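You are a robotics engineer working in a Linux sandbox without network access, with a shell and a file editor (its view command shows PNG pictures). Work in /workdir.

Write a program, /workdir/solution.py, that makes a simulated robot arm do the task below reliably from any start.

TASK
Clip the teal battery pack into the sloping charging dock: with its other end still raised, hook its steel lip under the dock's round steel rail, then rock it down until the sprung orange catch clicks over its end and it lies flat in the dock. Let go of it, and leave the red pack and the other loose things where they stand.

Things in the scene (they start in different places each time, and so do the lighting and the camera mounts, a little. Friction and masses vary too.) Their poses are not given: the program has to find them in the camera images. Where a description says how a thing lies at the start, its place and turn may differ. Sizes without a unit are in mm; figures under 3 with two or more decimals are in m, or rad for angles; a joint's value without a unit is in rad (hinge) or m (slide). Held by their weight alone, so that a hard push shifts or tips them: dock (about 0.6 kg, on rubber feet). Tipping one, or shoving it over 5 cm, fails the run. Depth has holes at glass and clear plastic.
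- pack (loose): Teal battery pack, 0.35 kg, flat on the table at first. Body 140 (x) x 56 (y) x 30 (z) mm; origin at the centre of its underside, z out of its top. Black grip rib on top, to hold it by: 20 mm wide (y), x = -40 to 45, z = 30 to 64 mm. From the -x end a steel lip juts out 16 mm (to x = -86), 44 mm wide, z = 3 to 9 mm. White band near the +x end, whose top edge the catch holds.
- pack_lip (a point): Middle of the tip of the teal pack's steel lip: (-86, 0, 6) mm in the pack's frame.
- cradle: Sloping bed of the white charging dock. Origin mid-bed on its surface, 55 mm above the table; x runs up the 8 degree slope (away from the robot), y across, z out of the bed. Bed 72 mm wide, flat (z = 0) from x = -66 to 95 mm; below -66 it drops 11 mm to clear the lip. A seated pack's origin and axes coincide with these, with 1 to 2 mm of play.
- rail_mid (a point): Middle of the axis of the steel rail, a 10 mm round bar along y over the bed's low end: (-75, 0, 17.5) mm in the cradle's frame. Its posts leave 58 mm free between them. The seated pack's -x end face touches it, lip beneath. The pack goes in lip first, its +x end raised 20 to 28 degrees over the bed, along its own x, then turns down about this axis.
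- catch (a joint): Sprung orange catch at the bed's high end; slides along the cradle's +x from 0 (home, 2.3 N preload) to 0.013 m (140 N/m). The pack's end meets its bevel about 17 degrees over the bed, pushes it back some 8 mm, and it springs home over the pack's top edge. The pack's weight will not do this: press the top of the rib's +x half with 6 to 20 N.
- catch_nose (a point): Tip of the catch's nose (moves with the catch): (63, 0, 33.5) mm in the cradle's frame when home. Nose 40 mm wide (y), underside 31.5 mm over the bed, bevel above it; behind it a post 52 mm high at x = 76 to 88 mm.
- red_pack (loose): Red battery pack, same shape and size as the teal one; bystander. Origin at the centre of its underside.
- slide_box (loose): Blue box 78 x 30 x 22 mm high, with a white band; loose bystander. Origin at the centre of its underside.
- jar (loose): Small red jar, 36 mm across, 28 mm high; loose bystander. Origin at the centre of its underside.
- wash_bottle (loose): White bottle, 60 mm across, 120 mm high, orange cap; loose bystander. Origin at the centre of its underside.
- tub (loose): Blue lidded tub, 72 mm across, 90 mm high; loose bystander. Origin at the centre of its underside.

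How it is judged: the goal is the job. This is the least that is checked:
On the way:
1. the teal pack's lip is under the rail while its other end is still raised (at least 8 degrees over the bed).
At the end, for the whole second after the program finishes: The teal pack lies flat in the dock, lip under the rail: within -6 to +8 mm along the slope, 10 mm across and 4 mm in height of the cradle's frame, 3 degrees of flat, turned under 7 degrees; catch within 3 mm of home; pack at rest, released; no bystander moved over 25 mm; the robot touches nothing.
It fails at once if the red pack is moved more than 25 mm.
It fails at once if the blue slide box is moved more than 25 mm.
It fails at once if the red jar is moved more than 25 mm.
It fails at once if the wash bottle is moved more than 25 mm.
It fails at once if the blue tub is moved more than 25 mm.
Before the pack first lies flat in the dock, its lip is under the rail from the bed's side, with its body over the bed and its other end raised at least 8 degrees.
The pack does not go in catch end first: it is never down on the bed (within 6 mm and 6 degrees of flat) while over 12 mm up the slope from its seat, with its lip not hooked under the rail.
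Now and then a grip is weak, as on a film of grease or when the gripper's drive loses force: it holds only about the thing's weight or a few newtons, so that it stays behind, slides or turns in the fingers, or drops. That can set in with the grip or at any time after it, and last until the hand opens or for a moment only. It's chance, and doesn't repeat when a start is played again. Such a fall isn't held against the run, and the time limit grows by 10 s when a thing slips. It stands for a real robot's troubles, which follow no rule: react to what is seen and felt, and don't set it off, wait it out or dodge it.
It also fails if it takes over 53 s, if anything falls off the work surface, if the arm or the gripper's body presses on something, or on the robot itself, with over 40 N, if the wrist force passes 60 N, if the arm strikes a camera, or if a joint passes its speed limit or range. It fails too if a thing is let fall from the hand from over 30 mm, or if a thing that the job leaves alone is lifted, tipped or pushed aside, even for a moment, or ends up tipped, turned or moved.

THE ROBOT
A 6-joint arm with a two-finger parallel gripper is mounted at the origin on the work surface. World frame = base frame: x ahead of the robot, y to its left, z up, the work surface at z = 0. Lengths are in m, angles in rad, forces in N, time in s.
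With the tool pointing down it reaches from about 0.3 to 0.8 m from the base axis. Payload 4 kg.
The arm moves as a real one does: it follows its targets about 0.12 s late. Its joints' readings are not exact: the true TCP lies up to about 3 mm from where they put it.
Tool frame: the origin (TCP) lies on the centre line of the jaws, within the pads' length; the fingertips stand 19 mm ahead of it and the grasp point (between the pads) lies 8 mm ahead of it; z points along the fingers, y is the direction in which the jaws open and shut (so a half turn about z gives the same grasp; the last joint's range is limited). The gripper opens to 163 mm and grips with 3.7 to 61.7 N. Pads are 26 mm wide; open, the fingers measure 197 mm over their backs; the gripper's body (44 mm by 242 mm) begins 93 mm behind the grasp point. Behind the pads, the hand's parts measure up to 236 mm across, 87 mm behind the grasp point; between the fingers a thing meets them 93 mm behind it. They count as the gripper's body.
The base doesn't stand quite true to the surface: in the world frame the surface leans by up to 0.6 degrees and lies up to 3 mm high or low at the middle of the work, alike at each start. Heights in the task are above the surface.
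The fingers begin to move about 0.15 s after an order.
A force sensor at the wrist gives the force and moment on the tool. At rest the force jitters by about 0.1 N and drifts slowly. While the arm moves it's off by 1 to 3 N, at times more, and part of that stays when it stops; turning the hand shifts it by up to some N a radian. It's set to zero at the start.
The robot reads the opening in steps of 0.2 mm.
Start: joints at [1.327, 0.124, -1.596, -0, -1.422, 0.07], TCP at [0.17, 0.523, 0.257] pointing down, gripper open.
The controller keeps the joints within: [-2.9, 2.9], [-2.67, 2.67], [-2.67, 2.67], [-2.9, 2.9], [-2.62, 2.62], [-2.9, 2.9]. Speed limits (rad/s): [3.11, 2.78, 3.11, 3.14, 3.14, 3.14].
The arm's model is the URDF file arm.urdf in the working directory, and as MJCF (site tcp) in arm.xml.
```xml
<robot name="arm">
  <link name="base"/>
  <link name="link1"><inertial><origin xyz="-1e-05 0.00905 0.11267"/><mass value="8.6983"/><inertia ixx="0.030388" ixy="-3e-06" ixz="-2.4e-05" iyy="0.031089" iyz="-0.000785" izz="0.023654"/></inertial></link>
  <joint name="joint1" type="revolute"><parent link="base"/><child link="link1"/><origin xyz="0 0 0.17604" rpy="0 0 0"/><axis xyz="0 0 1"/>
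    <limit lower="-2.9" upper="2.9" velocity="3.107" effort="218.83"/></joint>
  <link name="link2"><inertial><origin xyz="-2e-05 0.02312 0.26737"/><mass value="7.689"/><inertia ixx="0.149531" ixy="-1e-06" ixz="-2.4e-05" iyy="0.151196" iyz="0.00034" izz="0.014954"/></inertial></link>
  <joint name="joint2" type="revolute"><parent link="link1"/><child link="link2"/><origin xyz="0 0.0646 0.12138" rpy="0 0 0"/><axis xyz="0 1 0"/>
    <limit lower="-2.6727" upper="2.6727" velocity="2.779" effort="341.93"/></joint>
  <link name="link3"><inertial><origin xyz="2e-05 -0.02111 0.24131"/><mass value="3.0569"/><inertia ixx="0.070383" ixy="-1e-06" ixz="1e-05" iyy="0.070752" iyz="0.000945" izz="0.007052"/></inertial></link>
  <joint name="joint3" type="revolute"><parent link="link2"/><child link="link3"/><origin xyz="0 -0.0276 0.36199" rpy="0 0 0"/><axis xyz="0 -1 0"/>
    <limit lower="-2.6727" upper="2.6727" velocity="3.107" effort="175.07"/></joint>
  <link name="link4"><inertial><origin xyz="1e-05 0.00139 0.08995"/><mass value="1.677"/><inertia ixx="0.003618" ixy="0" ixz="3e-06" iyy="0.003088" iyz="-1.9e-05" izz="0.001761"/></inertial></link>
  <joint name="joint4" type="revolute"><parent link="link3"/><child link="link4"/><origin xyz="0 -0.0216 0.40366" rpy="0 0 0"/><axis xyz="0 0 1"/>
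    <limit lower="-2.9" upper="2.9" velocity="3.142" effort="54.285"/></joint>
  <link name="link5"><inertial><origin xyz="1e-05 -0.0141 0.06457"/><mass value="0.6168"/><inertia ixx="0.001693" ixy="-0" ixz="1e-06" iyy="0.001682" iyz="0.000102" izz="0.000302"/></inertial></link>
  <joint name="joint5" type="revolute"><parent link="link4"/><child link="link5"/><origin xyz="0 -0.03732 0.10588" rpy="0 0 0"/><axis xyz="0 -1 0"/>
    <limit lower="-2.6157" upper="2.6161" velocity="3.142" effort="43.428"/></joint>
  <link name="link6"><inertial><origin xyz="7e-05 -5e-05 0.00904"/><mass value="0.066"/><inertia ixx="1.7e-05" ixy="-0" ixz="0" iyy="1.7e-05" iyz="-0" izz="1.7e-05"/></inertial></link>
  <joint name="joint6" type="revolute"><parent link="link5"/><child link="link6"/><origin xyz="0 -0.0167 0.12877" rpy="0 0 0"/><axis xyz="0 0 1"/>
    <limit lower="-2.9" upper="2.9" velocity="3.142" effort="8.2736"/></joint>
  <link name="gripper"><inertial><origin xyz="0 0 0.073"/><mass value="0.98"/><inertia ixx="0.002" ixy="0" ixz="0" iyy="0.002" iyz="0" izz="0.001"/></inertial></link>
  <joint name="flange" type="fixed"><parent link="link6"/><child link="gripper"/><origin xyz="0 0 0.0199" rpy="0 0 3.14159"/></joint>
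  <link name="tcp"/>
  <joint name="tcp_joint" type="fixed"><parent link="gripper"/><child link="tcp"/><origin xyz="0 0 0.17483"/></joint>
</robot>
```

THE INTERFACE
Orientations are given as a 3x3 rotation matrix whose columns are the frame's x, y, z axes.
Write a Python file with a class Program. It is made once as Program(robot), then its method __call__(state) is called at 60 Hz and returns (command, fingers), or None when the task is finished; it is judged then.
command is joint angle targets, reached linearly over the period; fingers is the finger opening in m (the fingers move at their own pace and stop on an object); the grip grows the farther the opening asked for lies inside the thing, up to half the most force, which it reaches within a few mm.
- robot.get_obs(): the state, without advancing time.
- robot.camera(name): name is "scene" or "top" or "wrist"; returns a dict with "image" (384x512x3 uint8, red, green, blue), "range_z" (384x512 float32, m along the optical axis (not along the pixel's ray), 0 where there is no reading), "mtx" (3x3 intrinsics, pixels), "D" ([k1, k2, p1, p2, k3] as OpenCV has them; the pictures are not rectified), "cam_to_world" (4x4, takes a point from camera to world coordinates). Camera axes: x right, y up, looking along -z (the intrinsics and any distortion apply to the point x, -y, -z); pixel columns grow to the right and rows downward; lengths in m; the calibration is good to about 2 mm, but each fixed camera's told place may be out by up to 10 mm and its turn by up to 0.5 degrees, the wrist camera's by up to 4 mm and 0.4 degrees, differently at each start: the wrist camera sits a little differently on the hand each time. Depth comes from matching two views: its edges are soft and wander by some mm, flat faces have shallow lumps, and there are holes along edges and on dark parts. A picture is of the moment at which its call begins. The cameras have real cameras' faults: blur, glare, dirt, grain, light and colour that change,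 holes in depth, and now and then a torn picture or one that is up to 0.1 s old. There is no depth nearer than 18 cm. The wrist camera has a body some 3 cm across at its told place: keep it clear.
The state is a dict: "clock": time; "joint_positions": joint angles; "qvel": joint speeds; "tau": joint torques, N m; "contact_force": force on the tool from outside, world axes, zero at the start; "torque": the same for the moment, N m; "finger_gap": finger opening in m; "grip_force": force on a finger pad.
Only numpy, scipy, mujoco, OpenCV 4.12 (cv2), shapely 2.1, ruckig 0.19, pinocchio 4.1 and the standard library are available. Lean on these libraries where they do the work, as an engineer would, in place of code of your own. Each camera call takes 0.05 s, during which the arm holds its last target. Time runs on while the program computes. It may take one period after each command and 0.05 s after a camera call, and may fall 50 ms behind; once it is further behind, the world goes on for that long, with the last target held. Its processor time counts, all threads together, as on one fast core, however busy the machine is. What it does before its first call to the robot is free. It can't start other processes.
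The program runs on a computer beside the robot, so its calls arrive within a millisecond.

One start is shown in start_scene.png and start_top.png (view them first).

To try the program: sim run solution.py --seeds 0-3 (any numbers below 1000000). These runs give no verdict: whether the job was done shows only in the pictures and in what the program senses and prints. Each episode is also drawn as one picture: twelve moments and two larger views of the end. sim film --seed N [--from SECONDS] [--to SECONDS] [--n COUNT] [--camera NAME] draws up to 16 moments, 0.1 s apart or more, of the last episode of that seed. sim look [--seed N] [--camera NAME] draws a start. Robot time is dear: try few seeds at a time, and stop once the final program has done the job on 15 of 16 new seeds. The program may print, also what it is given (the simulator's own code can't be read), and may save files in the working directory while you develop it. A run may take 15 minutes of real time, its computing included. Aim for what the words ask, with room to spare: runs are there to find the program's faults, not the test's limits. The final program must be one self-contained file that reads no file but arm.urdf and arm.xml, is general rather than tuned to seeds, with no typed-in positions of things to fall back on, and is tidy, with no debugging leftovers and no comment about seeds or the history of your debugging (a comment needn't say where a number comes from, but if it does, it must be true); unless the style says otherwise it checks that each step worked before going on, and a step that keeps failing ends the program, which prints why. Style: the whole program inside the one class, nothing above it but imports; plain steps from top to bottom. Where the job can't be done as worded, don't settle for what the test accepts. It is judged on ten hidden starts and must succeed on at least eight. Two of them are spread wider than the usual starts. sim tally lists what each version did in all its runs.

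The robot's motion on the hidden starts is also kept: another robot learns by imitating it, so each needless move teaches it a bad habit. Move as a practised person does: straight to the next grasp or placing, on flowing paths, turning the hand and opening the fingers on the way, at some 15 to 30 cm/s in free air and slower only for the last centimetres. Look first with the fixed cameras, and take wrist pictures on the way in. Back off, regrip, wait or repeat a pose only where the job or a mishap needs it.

View /workdir/start_scene.png

View /workdir/start_top.png

```bash
cd /workdir; ls -la; cat arm.xml; sim --help; nproc; which python python3; python3 -V
```

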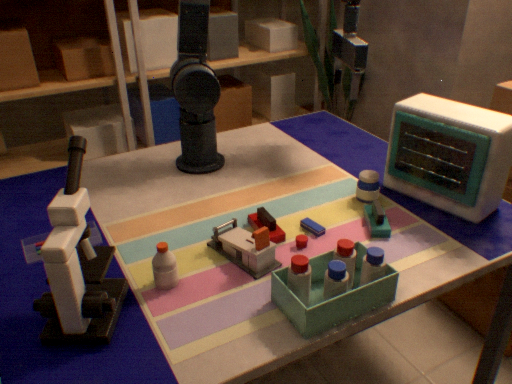

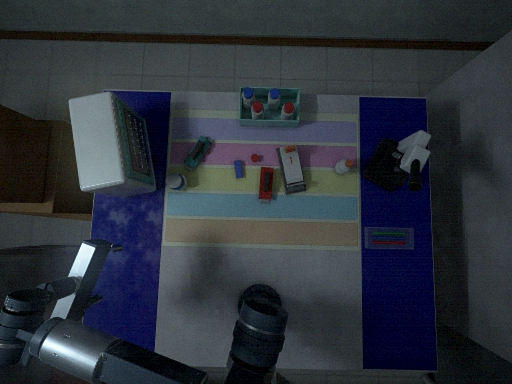

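```text
total 660
drwxr-xr-x  3 agent agent   4096 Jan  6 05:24 .
drwxr-xr-x 23 root  root    4096 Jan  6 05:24 ..
-rw-r--r--  1 agent agent   3061 Jan  1  1970 arm.urdf
-rw-r--r--  1 agent agent   2092 Jan  1  1970 arm.xml
drwxr-xr-x  2 agent agent   4096 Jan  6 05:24 pics
-rw-r--r--  1 agent agent 332459 Jan  1  1970 start_scene.png
-rw-r--r--  1 agent agent 317935 Jan  1  1970 start_top.png
<mujoco model="arm">
  <compiler angle="radian" eulerseq="XYZ"/>
  <worldbody>
    <body name="link1" pos="0 0 0.17604" euler="0 0 0">
      <joint name="joint1" axis="0 0 1" range="-2.9 2.9" armature="6.97"/>
      <inertial pos="-1e-05 0.00905 0.11267" mass="8.6983" fullinertia="0.030388 0.031089 0.023654 -3e-06 -2.4e-05 -0.000785"/>
      <body name="link2" pos="0 0.0646 0.12138" euler="0 0 0">
        <joint name="joint2" axis="0 1 0" range="-2.6727 2.6727" armature="19"/>
        <inertial pos="-2e-05 0.02312 0.26737" mass="7.689" fullinertia="0.149531 0.151196 0.014954 -1e-06 -2.4e-05 0.00034"/>
        <body name="link3" pos="0 -0.0276 0.36199" euler="0 0 0">
          <joint name="joint3" axis="0 -1 0" range="-2.6727 2.6727" armature="6.48"/>
          <inertial pos="2e-05 -0.02111 0.24131" mass="3.0569" fullinertia="0.070383 0.070752 0.007052 -1e-06 1e-05 0.000945"/>
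          <body name="link4" pos="0 -0.0216 0.40366" euler="0 0 0">
            <joint name="joint4" axis="0 0 1" range="-2.9 2.9" armature="0.36"/>
            <inertial pos="1e-05 0.00139 0.08995" mass="1.677" fullinertia="0.003618 0.003088 0.001761 0 3e-06 -1.9e-05"/>
            <body name="link5" pos="0 -0.03732 0.10588" euler="0 0 0">
              <joint name="joint5" axis="0 -1 0" range="-2.6157 2.6161" armature="0.337"/>
              <inertial pos="1e-05 -0.0141 0.06457" mass="0.6168" fullinertia="0.001693 0.001682 0.000302 -0 1e-06 0.000102"/>
              <body name="link6" pos="0 -0.0167 0.12877" euler="0 0 0">
                <joint name="joint6" axis="0 0 1" range="-2.9 2.9" armature="0.021"/>
                <inertial pos="7e-05 -5e-05 0.00904" mass="0.066" fullinertia="1.7e-05 1.7e-05 1.7e-05 -0 0 -0"/>
                <body name="gripper" pos="0 0 0.0199" euler="0 0 3.14159">
                  <inertial pos="0 0 0.073" mass="0.98" diaginertia="0.002 0.002 0.001"/>
                  <site name="tcp" pos="0 0 0.17483"/>
                </body>
              </body>
            </body>
          </body>
        </body>
      </body>
    </body>
  </worldbody>
</mujoco>usage: sim [-h] {run,look,film,tally} ...

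positional arguments:
  {run,look,film,tally}

options:
  -h, --help            show this help message and exit
4
/bin/python
/bin/python3
Python 3.13.15
```

```bash
cd /workdir; sim run -h; sim look -h; sim film -h; sim tally -h; ls pics; python3 -c "import matplotlib; print('mpl')"; python3 -c "import PIL; print('pil')"
```

```bash
cd /workdir; mkdir -p data; cat > grab.py <<'E'
import numpy as np, pickle, time, os
class Program:
    def __init__(s, robot):
        s.r=robot
    def __call__(s, st):
        d={n:s.r.camera(n) for n in ('scene','top','wrist')}
        d['scene2']=s.r.camera('scene'); d['top2']=s.r.camera('top')
        d['st']=st
        k=int(time.time()*1000)
        pickle.dump(d,open(f'data/g{k}.pkl','wb'))
        print(k)
        np.set_printoptions(precision=4,suppress=True)
        print(st)
        for n in ('scene','top','wrist'): print(n,d[n]['mtx'],d[n]['D'],d[n]['cam_to_world'])
        return None
E
time sim run grab.py --seeds 0-1
```

```text
usage: sim run [-h] [--seeds SEEDS] [--film] program

positional arguments:
  program

options:
  -h, --help     show this help message and exit
  --seeds SEEDS
  --film
usage: sim look [-h] [--seed SEED] [--camera CAMERA]

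options:
  -h, --help       show this help message and exit
  --seed SEED
  --camera CAMERA
usage: sim film [-h] [--seed SEED] [--from START] [--to STOP] [--n N]
                [--camera CAMERA]

options:
  -h, --help       show this help message and exit
  --seed SEED
  --from START
  --to STOP
  --n N
  --camera CAMERA
usage: sim tally [-h] [program]

positional arguments:
  program

options:
  -h, --help  show this help message and exit
pil
Traceback (most recent call last):
  File "<string>", line 1, in <module>
    import matplotlib; print('mpl')
    ^^^^^^^^^^^^^^^^^
ModuleNotFoundError: No module named 'matplotlib'
```

```text
seed 0: ran (1.55 s)
  peaks (forces smoothed over 0.04 s; joint_speed as a share of its limit): {'wrist_N': 0.02, 'joint_speed': 0.0}
  printed:
    1799213358336
    {'clock': 0.0, 'joint_positions': array([ 1.3273,  0.1243, -1.597 ,  0.    , -1.4218,  0.0703]), 'qvel': array([ 0.0012, -0.0008, -0.0025, -0.0008, -0.0023, -0.0002]), 'tau': array([ -0.1283, -28.8587,  23.4765,  -0.8564,  -0.0123,   0.0016]), 'contact_force': array([0., 0., 0.]), 'torque': array([-0.0001, -0.001 ,  0.0006]), 'grip_force': 0.0, 'finger_gap': 0.163386}
    scene [[488.     0.   255.58]
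     [  0.   488.   200.78]
     [  0.     0.     1.  ]] [0.0198 0.     0.     0.     0.    ] [[ 0.5075 -0.4596  0.7289  1.5411]
     [ 0.8617  0.2646 -0.433  -0.6273]
     [ 0.0061  0.8478  0.5303  0.8433]
     [ 0.      0.      0.      1.    ]]
    top [[281.7333   0.     262.7373]
     [  0.     281.7333 185.8093]
     [  0.       0.       1.    ]] [0. 0. 0. 0. 0.] [[-0.0102  0.9941 -0.1079  0.3967]
     [-0.9999 -0.0104 -0.001  -0.03  ]
     [-0.0021  0.1079  0.9942  1.2224]
     [ 0.      0.      0.      1.    ]]
    wrist [[348.52    0.    257.428]
     [  0.    348.08  192.78 ]
     [  0.      0.      1.   ]] [-0.0536  0.0594 -0.0008 -0.     -0.0202] [[ 0.9512  0.2965  0.0856  0.1732]
     [-0.3086  0.9145  0.2615  0.6058]
     [-0.0007 -0.2752  0.9614  0.4112]
     [ 0.      0.      0.      1.    ]]
seed 1: ran (1.55 s)
  peaks (forces smoothed over 0.04 s; joint_speed as a share of its limit): {'wrist_N': 0.02, 'joint_speed': 0.0}
  printed:
    1799213358379
    {'clock': 0.0, 'joint_positions': array([ 1.3273,  0.1244, -1.597 ,  0.    , -1.4218,  0.0703]), 'qvel': array([-0.0004,  0.0004, -0.0021,  0.0001,  0.0022,  0.0018]), 'tau': array([ -0.1274, -28.8637,  23.4784,  -0.8558,  -0.0081,   0.0036]), 'contact_force': array([0., 0., 0.]), 'torque': array([0.0117, 0.0078, 0.0044]), 'grip_force': 0.0, 'finger_gap': 0.163386}
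    scene [[488.     0.   255.58]
     [  0.   488.   200.78]
     [  0.     0.     1.  ]] [0.0198 0.     0.     0.     0.    ] [[ 0.5197 -0.4415  0.7314  1.5459]
     [ 0.8543  0.2591 -0.4507 -0.6497]
     [ 0.0095  0.859   0.5118  0.8026]
     [ 0.      0.      0.      1.    ]]
    top [[281.7333   0.     262.7373]
     [  0.     281.7333 185.8093]
     [  0.       0.       1.    ]] [0. 0. 0. 0. 0.] [[-0.0203  0.993  -0.1165  0.3734]
     [-0.9998 -0.0211 -0.006  -0.0184]
     [-0.0084  0.1164  0.9932  1.2411]
     [ 0.      0.      0.      1.    ]]
    wrist [[348.52    0.    257.428]
     [  0.    348.08  192.78 ]
     [  0.      0.      1.   ]] [-0.0536  0.0594 -0.0008 -0.     -0.0202] [[ 0.9512  0.2965  0.0856  0.1732]
     [-0.3086  0.9145  0.2615  0.6058]
     [-0.0007 -0.2752  0.9614  0.4112]
     [ 0.      0.      0.      1.    ]]
2 run

real	0m3.142s
user	0m0.024s
sys	0m0.003s
```

```bash
cd /workdir; rm data/*; sim run grab.py --seeds 0-19 > g.log; python3 - <<'E'
import re,os
t=open('g.log').read()
for s,k in re.findall(r'seed (\d+):.*?printed:\s+(\d+)',t,re.S): os.rename(f'data/g{k}.pkl',f'data/s{s}.pkl')
import pickle,cv2,numpy as np
D=[pickle.load(open(f'data/s{i}.pkl','rb')) for i in range(20)]
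def mont(ims,c): return np.vstack([np.hstack(ims[i:i+c]) for i in range(0,len(ims),c)])
cv2.imwrite('m1.png',mont([cv2.resize(d['top']['image'][70:260,140:390],None,fx=1.6,fy=1.6,interpolation=cv2.INTER_CUBIC) for d in D],5)[...,::-1])
cv2.imwrite('m2.png',mont([d['scene']['image'][120:360,70:470] for d in D],5)[...,::-1])
cv2.imwrite('m3.png',mont([d['wrist']['image'] for d in D[:4]],2)[...,::-1])
E
ls pics
```

View /workdir/m1.png

View /workdir/m2.png

View /workdir/m3.png

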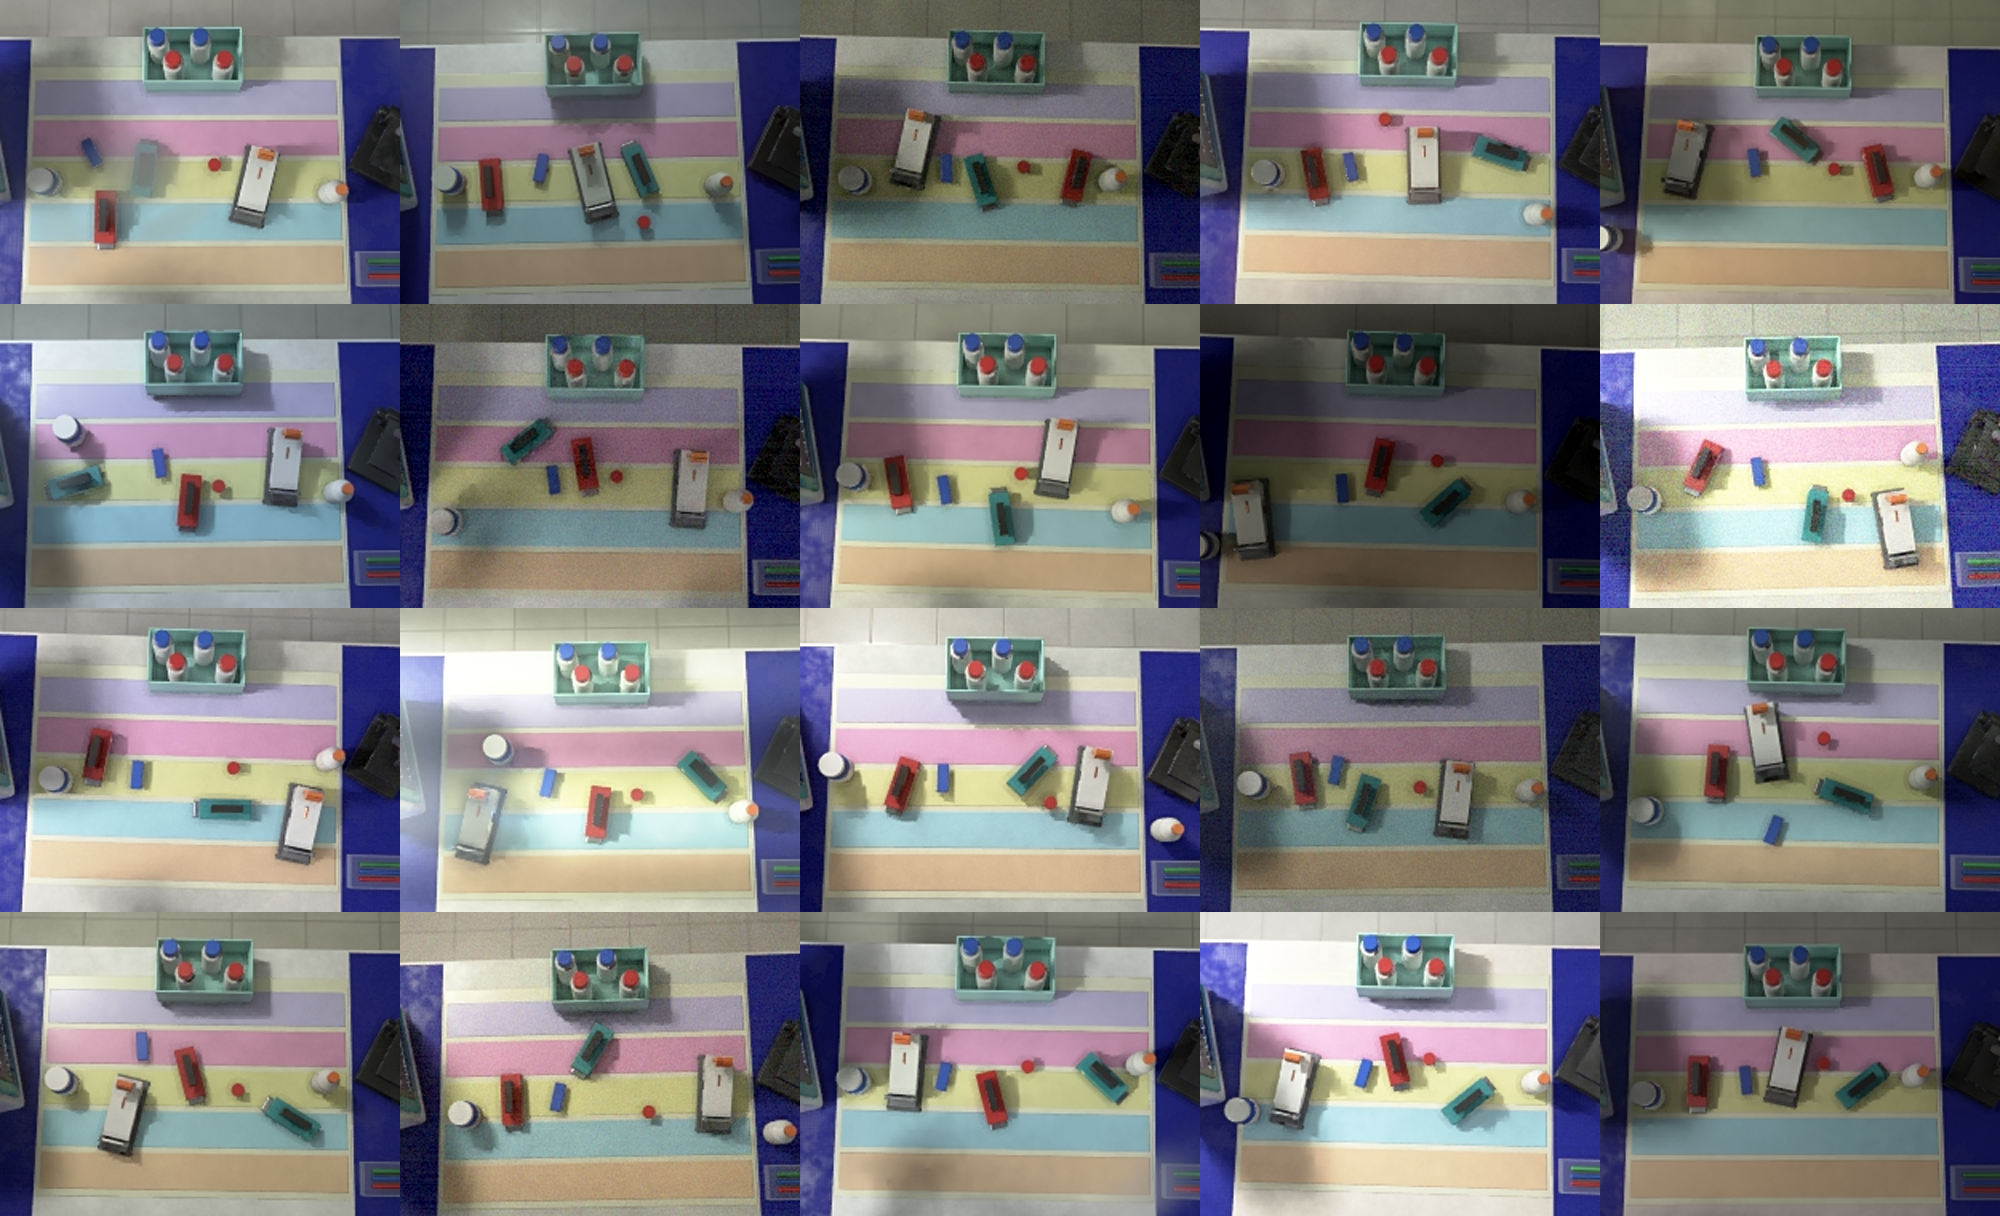

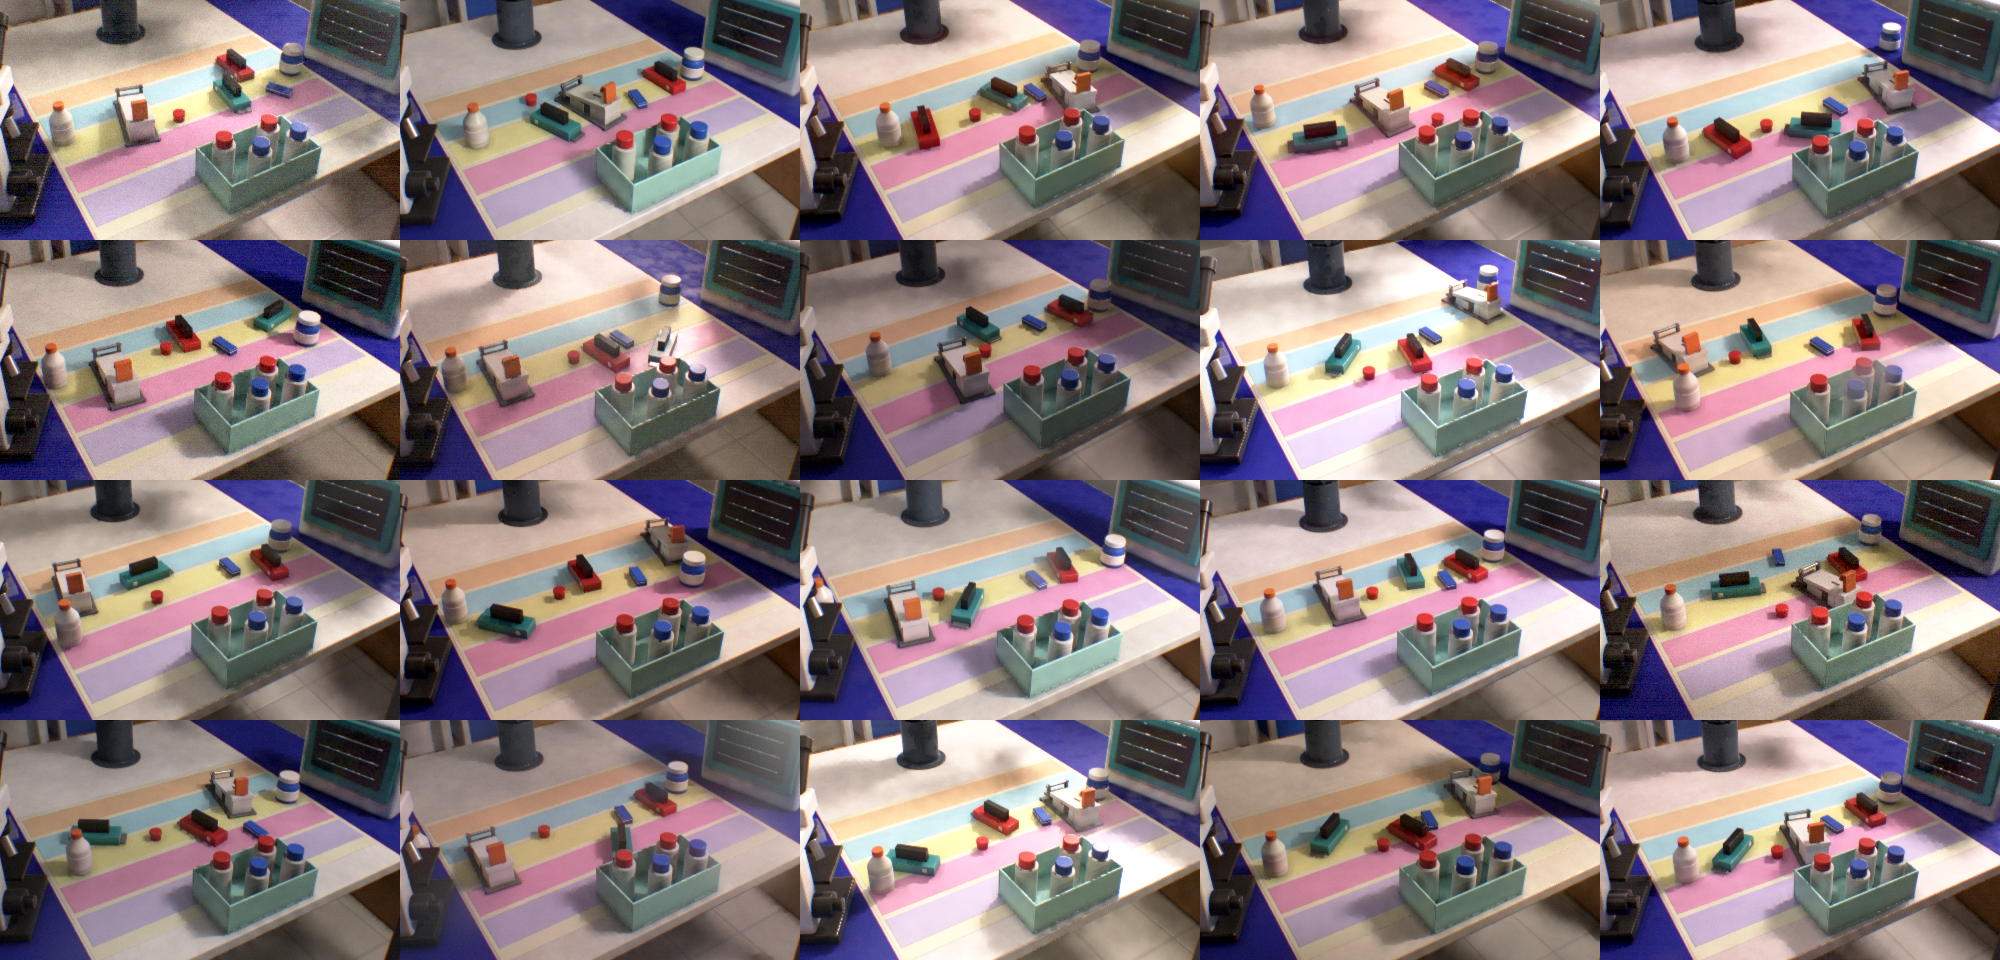

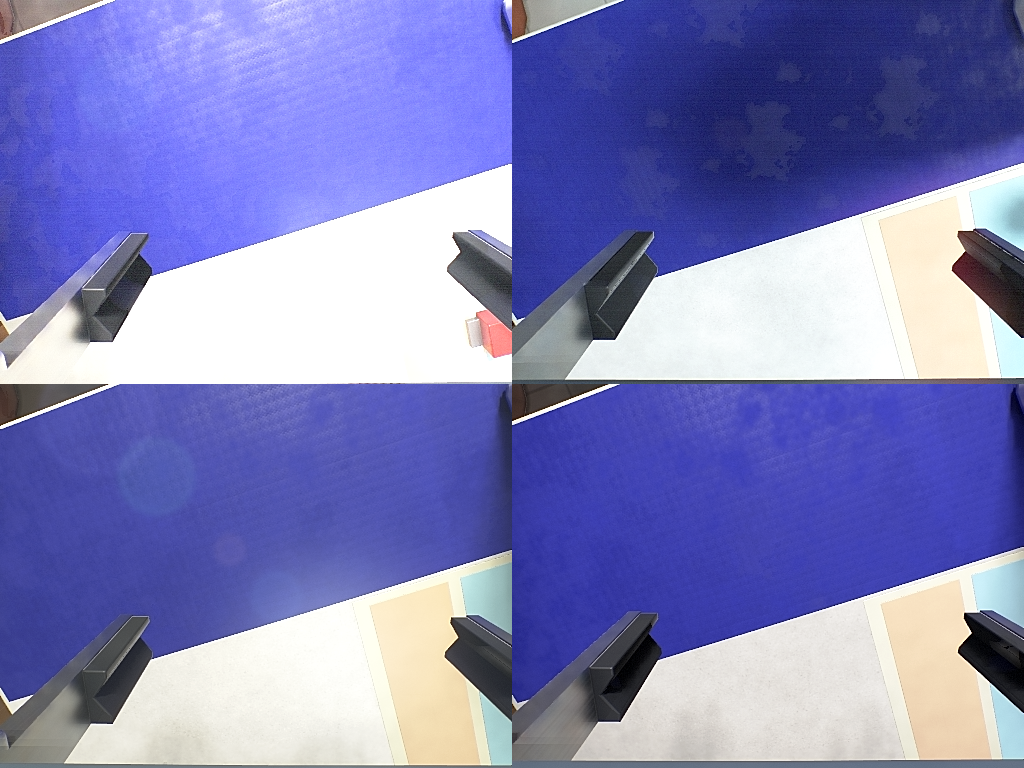

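```bash
cd /workdir; cat > util.py <<'E'
import numpy as np, cv2, pickle, mujoco
np.set_printoptions(precision=4,suppress=True,linewidth=160)
M=mujoco.MjModel.from_xml_path('arm.xml'); MD=mujoco.MjData(M)
def fk(q):
    MD.qpos[:]=q; mujoco.mj_kinematics(M,MD); T=np.eye(4); T[:3,:3]=MD.site_xmat[0].reshape(3,3); T[:3,3]=MD.site_xpos[0]; return T
def cloud(c):
    u,v=np.meshgrid(np.arange(512.),np.arange(384.))
    n=cv2.undistortPoints(np.stack([u,v],-1).reshape(-1,1,2),np.array(c['mtx']),np.array(c['D'])).reshape(384,512,2)
    z=c['range_z']; P=np.stack([n[...,0]*z,-n[...,1]*z,-z],-1); T=np.array(c['cam_to_world'])
    return P@T[:3,:3].T+T[:3,3], z>0
def mont(ims,c):
    ims=list(ims)
    while len(ims)%c: ims.append(np.zeros_like(ims[0]))
    return np.vstack([np.hstack(ims[i:i+c]) for i in range(0,len(ims),c)])
def col(h,ok,lo,hi):
    im=cv2.applyColorMap((np.clip((h-lo)/(hi-lo),0,1)*255).astype(np.uint8),cv2.COLORMAP_TURBO); im[~ok]=0; return im
def load(n): return pickle.load(open(f'data/{n}.pkl','rb'))
E
python3 - <<'E'
from util import *
ims=[];im2=[]
for i in range(6):
    d=load(f's{i}')
    T=fk(d['st']['joint_positions']); 
    if i<2: print(T, np.linalg.inv(T)@d['wrist']['cam_to_world'])
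    P,ok=cloud(d['top']); ims.append(cv2.resize(col(P[...,2],ok,-.02,.12)[70:260,140:390],None,fx=2.6,fy=2.6,interpolation=0))
    P,ok=cloud(d['scene']); im2.append(cv2.resize(col(P[...,2],ok,-.02,.12)[120:360,70:470],None,fx=1.6,fy=1.6,interpolation=0))
cv2.imwrite('m1.png',mont(ims,3));cv2.imwrite('m2.png',mont(im2,3))
P,ok=cloud(d['wrist']); cv2.imwrite('m3.png',col(P[...,2],ok,-.01,.01))
E
```

View /workdir/m1.png

View /workdir/m2.png

View /workdir/m3.png

```text
[[ 0.3087  0.9512 -0.0004  0.1696]
 [ 0.9512 -0.3087 -0.0015  0.5227]
 [-0.0016  0.0001 -1.      0.2567]
 [ 0.      0.      0.      1.    ]] [[ 0.      0.9618  0.2737  0.0799]
 [ 1.     -0.0002  0.0007 -0.0222]
 [ 0.0008  0.2737 -0.9618 -0.1547]
 [ 0.      0.      0.      1.    ]]
[[ 0.3087  0.9512 -0.0004  0.1696]
 [ 0.9512 -0.3087 -0.0015  0.5227]
 [-0.0016  0.0001 -1.      0.2567]
 [ 0.      0.      0.      1.    ]] [[ 0.      0.9618  0.2737  0.0799]
 [ 1.     -0.0002  0.0007 -0.0222]
 [ 0.0008  0.2737 -0.9618 -0.1547]
 [ 0.      0.      0.      1.    ]]
```

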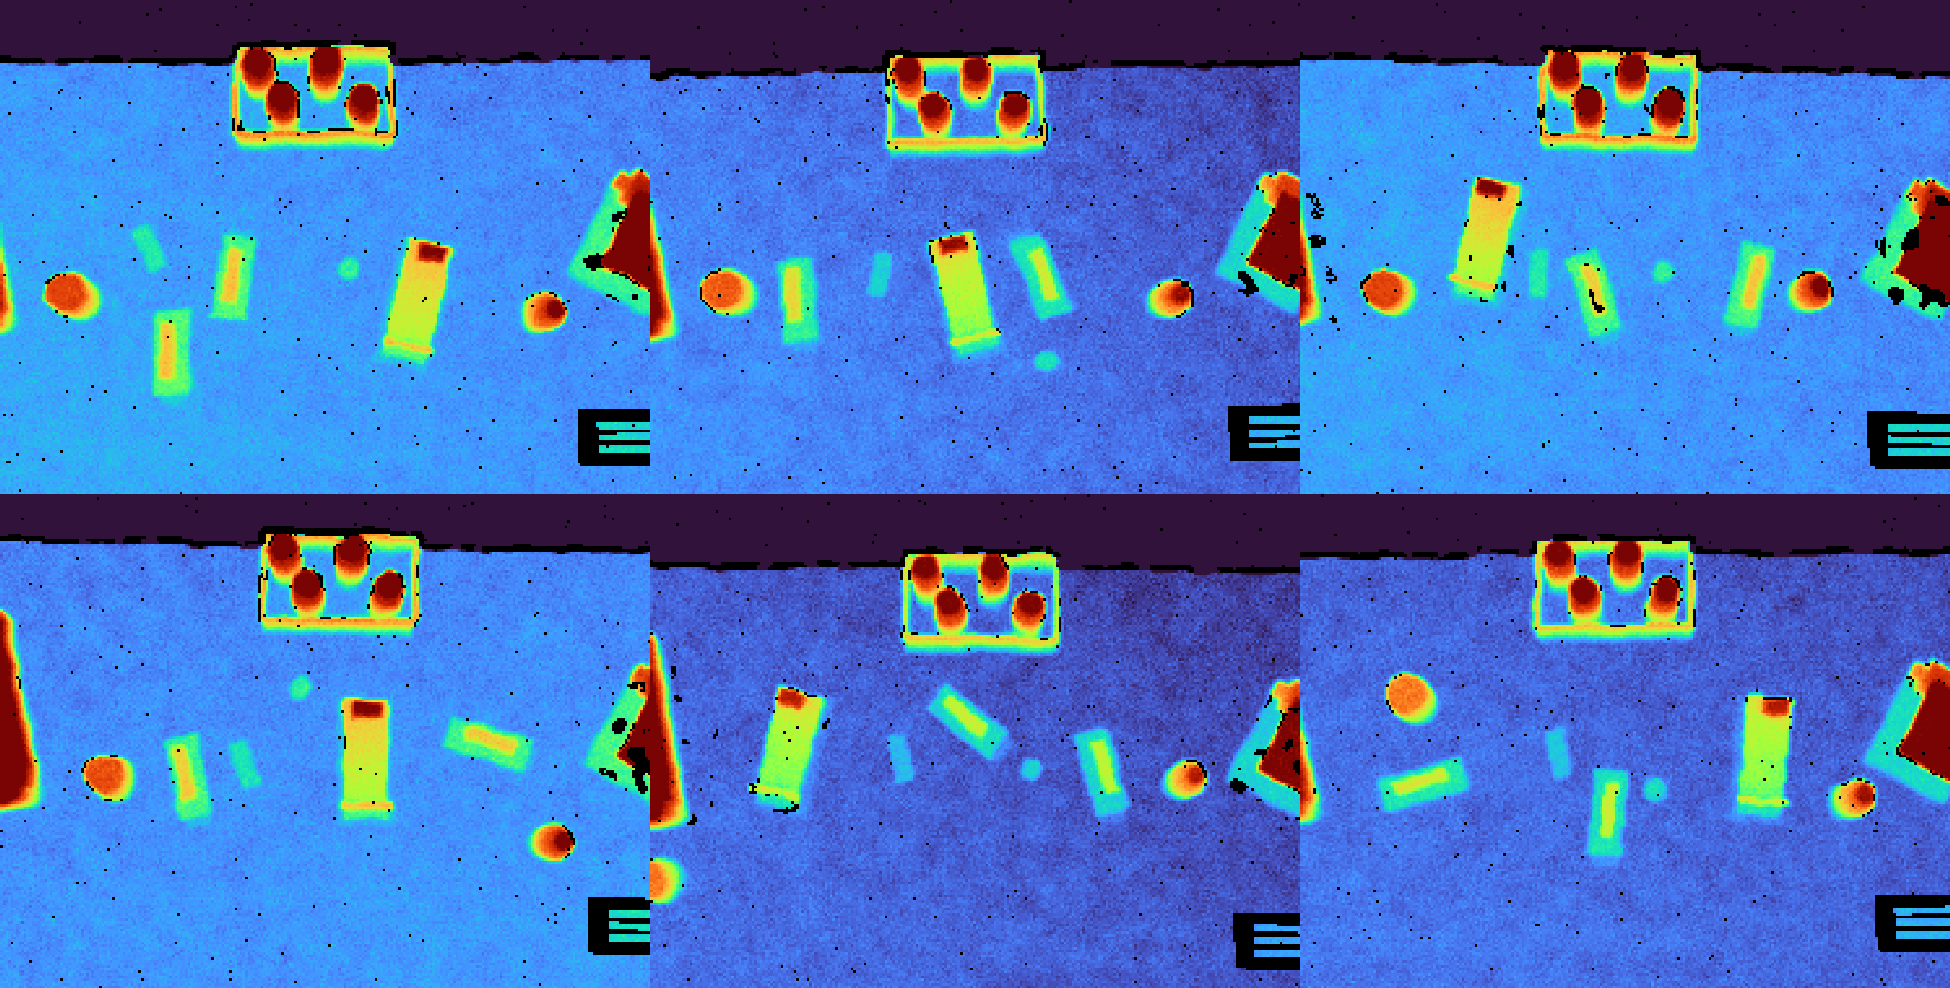

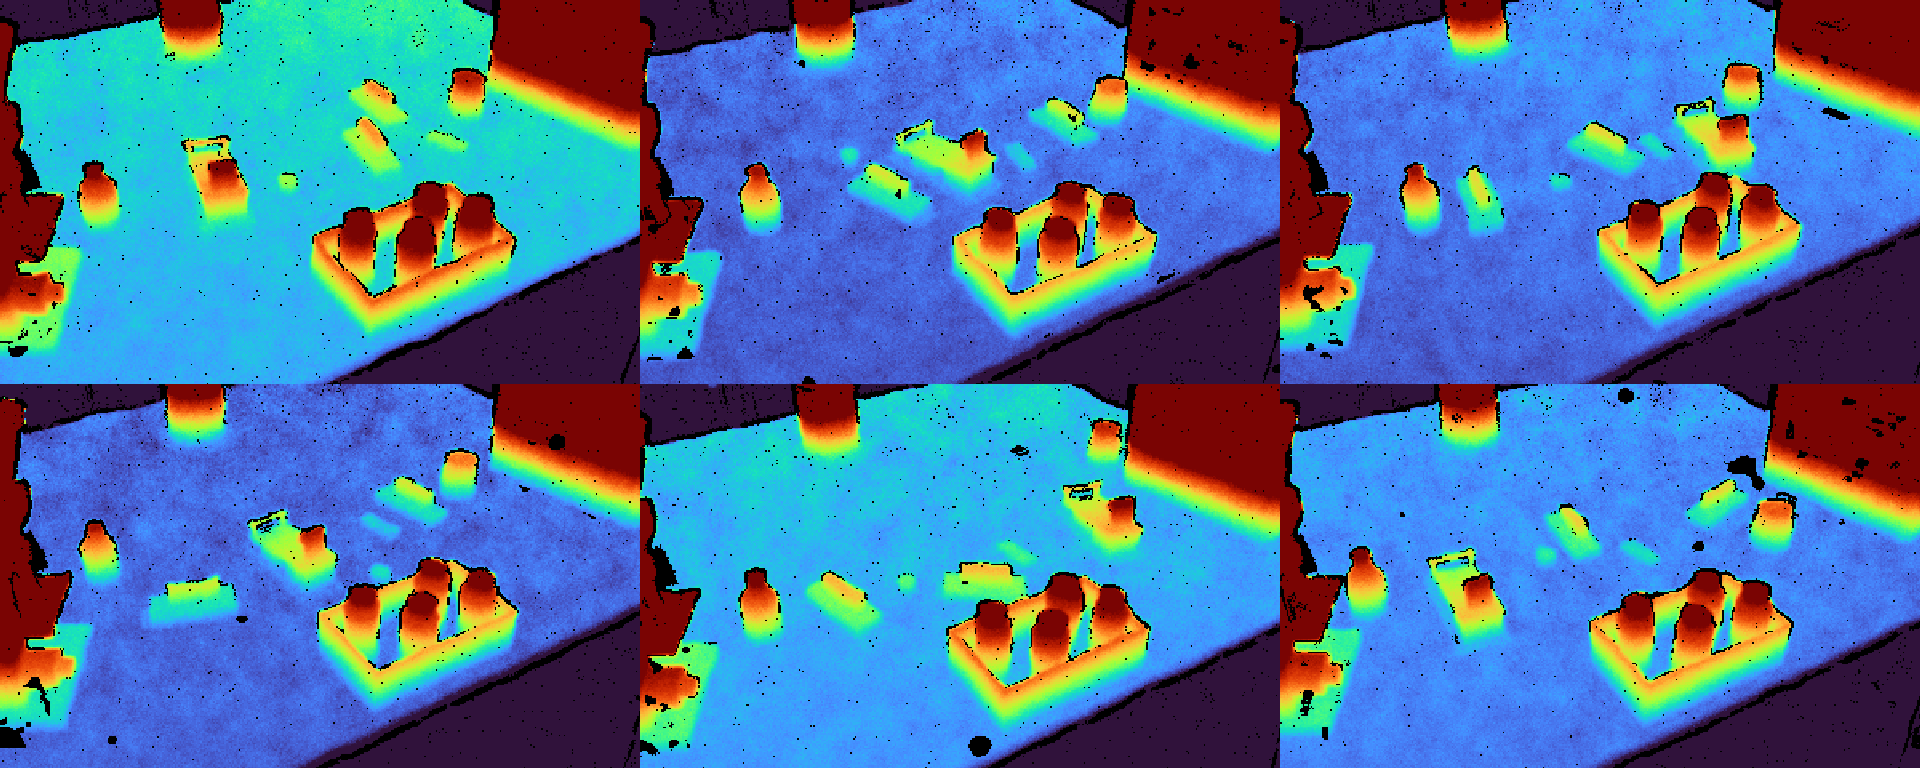

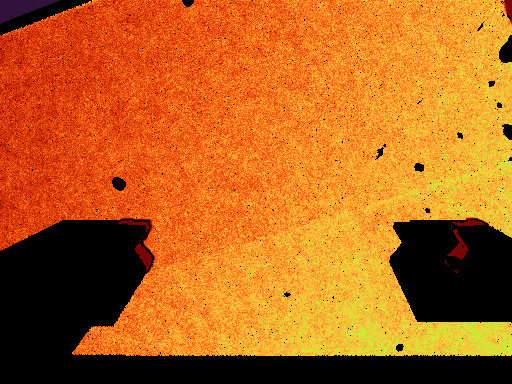

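```bash
cd /workdir; cat > coarse.py <<'E'
from util import *
import time
CELL=0.004; X0,Y0=0.2,-0.7; NX,NY=170,350
def level(P,ok):
    p=P[ok&(abs(P[...,2])<.04)&(np.hypot(P[...,0],P[...,1])<.85)][::7]
    A=np.c_[p[:,:2],np.ones(len(p))]; c=np.array([0,0,np.median(p[:,2])])
    for t in (.02,.01,.006,.005):
        k=abs(A@c-p[:,2])<t; c=np.linalg.lstsq(A[k],p[k,2],rcond=None)[0]
    return c
def hmap(c):
    P,ok=cloud(c); pl=level(P,ok); h=P[...,2]-P[...,:2]@pl[:2]-pl[2]
    i=np.round((P[...,0]-X0)/CELL).astype(int); j=np.round((P[...,1]-Y0)/CELL).astype(int)
    k=ok&(i>=0)&(i<NX)&(j>=0)&(j<NY)&(h>-.03)&(h<.45)
    o=np.argsort(h[k]); H=np.full((NX,NY),-1,np.float32); H[i[k][o],j[k][o]]=h[k][o]
    C=np.zeros((NX,NY,3),np.float32); C[i[k][o],j[k][o]]=c['image'][k][o]
    return H,C
def packh(x,y):
    h=np.where((abs(x)<.07)&(abs(y)<.028),.03,0); h=np.where((x>-.04)&(x<.045)&(abs(y)<.01),.064,h)
    h=np.where((x>-.086)&(x<=-.07)&(abs(y)<.022),.009,h)
    return h,(abs(x)<.098)&(abs(y)<.04)
def dockh(x,y):
    h=np.where((x>-.095)&(x<.095)&(abs(y)<.036),.055+.14*x,0)
    h=np.where((abs(x+.077)<.005)&(abs(y)<.036),.066,h); h=np.where((x>.062)&(x<.082)&(abs(y)<.02),.115,h)
    return h,(abs(x)<.11)&(abs(y)<.052)
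def search(H,f,yaws):
    W=(H>-.5).astype(np.float32); h=np.clip(H,0,.14)*W
    g=np.arange(-32,33)*CELL; X,Y=np.meshgrid(g,g,indexing='ij'); out=[]
    for a in yaws:
        t,m=f(X*np.cos(a)+Y*np.sin(a),-X*np.sin(a)+Y*np.cos(a)); m=m.astype(np.float32); t=cv2.GaussianBlur(t.astype(np.float32),(0,0),.8)*m
        F=lambda a,b:cv2.filter2D(a,-1,b,borderType=cv2.BORDER_CONSTANT)
        tt=F(W,t*t)
        out.append((F(h*h,m)-2*F(h,t)+tt+.1*(t*t).sum()*.3)/(tt+.1*(t*t).sum()*.3))
    return np.array(out)
def peaks(S,yaws,n):
    B=S.min(0); A=S.argmin(0); r=[]
    for _ in range(n):
        i,j=np.unravel_index(B.argmin(),B.shape); r.append((X0+i*CELL,Y0+j*CELL,yaws[A[i,j]],B[i,j])); cv2.circle(B,(int(j),int(i)),14,9,-1)
    return r
def find(d):
    H,C=hmap(d['top']); yaws=np.radians(np.arange(-180,180,7.5))
    dk=peaks(search(H,dockh,yaws),yaws,2); pk=peaks(search(H,packh,yaws),yaws,4)
    res=[]
    for p in pk:
        i,j=np.meshgrid(np.arange(NX),np.arange(NY),indexing='ij')
        k=(np.hypot(X0+i*CELL-p[0],Y0+j*CELL-p[1])<.06)&(H>.02)&(H<.04)
        c=C[k].mean(0); res.append(p+((c[1]-c[0])/c.sum(),))
    return dk,res
if __name__=='__main__':
  for s in range(20):
    t=time.time(); dk,pk=find(load(f's{s}')); print(s,round(time.time()-t,2),'dock',np.round(dk[0],2),round(float(dk[1][3]),2),'pack',*[np.round(p,2) for p in pk[:3]])
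E
python3 coarse.py
```

```text
0 0.86 dock [ 0.53 -0.18 -0.26  0.07] 0.34 pack [0.57 0.11 3.01 0.07 0.03] [ 0.45  0.22 -3.14  0.09 -0.19] [ 0.3  -0.54  1.57  0.41 -0.09]
1 0.83 dock [0.53 0.   0.13 0.09] 0.35 pack [ 0.56 -0.13 -2.75  0.07  0.14] [ 0.53  0.28  0.13  0.09 -0.29] [ 0.3  -0.54  1.57  0.39  0.03]
2 0.84 dock [ 0.63  0.2  -0.26  0.09] 0.36 pack [0.54 0.02 0.26 0.08 0.23] [ 0.56 -0.25 -0.26  0.08 -0.46] [ 0.31 -0.55  1.57  0.38  0.02]
3 0.89 dock [ 0.56 -0.08  0.    0.12] 0.38 pack [ 0.53  0.22  0.26  0.07 -0.32] [ 0.6  -0.28  1.31  0.07  0.14] [ 0.3  -0.56  1.57  0.4   0.02]
4 0.89 dock [ 0.6   0.3  -0.26  0.09] 0.37 pack [ 0.57 -0.22  0.26  0.08 -0.37] [0.66 0.   0.92 0.08 0.13] [ 0.29 -0.54  1.57  0.38  0.03]
5 0.88 dock [ 0.57 -0.26 -0.13  0.09] 0.37 pack [ 0.54  0.3  -1.31  0.07  0.11] [ 0.49 -0.   -0.13  0.07 -0.3 ] [ 0.3  -0.55  1.57  0.41 -0.04]
6 0.87 dock [ 0.53 -0.28 -0.13  0.1 ] 0.34 pack [ 0.6   0.    0.26  0.08 -0.43] [0.66 0.16 2.23 0.08 0.19] [ 0.3  -0.55  1.57  0.4  -0.03]
7 0.91 dock [ 0.62 -0.16 -0.13  0.08] 0.33 pack [ 0.44 -0.02 -3.01  0.06  0.18] [ 0.54  0.26  0.26  0.08 -0.35] [ 0.3  -0.55 -1.57  0.4  -0.03]
8 0.91 dock [0.43 0.34 0.13 0.08] 0.36 pack [ 0.48 -0.17  2.36  0.07  0.26] [ 0.58  0.01 -0.26  0.07 -0.53] [ 0.3  -0.56 -1.7   0.41 -0.04]
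9 0.85 dock [ 0.42 -0.28  0.13  0.09] 0.36 pack [ 0.46 -0.06  3.01  0.07  0.17] [ 0.61  0.24 -0.52  0.09 -0.23] [ 0.31 -0.55 -1.57  0.37  0.07]
10 0.88 dock [ 0.43 -0.32 -0.13  0.1 ] 0.34 pack [ 0.46 -0.11  1.57  0.07  0.17] [ 0.6   0.25 -0.13  0.08 -0.34] [ 0.3  -0.54 -1.57  0.38  0.02]
11 0.87 dock [ 0.44  0.32 -0.26  0.08] 0.36 pack [ 0.47 -0.01 -0.13  0.06 -0.18] [ 0.56 -0.3   0.79  0.09  0.14] [ 0.29 -0.55 -1.57  0.41 -0.06]
12 0.86 dock [ 0.54 -0.28 -0.13  0.09] 0.35 pack [ 0.58 -0.12  2.36  0.07  0.16] [ 0.55  0.23 -0.26  0.09 -0.31] [ 0.3  -0.54 -1.57  0.41  0.04]
13 0.88 dock [ 0.51 -0.17 -0.13  0.07] 0.36 pack [ 0.58  0.25  0.13  0.07 -0.23] [ 0.51  0.08 -0.39  0.07  0.17] [ 0.31 -0.54  1.57  0.42 -0.05]
14 0.87 dock [0.64 0.07 0.13 0.09] 0.36 pack [ 0.5  -0.16 -1.96  0.07  0.2 ] [ 0.56  0.2   0.    0.09 -0.3 ] [ 0.3  -0.54 -1.57  0.4   0.01]
15 0.85 dock [ 0.46  0.2  -0.26  0.08] 0.35 pack [ 0.58  0.02  0.26  0.06 -0.28] [ 0.46 -0.26 -2.09  0.06  0.18] [ 0.39  0.22 -1.83  0.4   0.  ]
16 0.84 dock [ 0.53 -0.33 -0.13  0.1 ] 0.35 pack [ 0.66  0.   -0.52  0.07  0.13] [ 0.53  0.22  0.    0.09 -0.32] [ 0.46 -0.33 -1.57  0.4   0.01]
17 0.85 dock [ 0.57  0.25 -0.13  0.09] 0.36 pack [ 0.51  0.02  0.26  0.06 -0.36] [ 0.56 -0.28  0.79  0.07  0.19] [ 0.29 -0.54  1.44  0.39  0.05]
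18 0.87 dock [ 0.52  0.28 -0.26  0.09] 0.32 pack [ 0.61  0.01  0.26  0.07 -0.32] [ 0.5  -0.19  2.23  0.07  0.17] [ 0.3  -0.54  1.57  0.39 -0.  ]
19 0.88 dock [ 0.62  0.   -0.26  0.08] 0.32 pack [ 0.57 -0.2   2.23  0.06  0.19] [ 0.58  0.24  0.    0.11 -0.29] [ 0.31 -0.54  1.57  0.36 -0.05]
```

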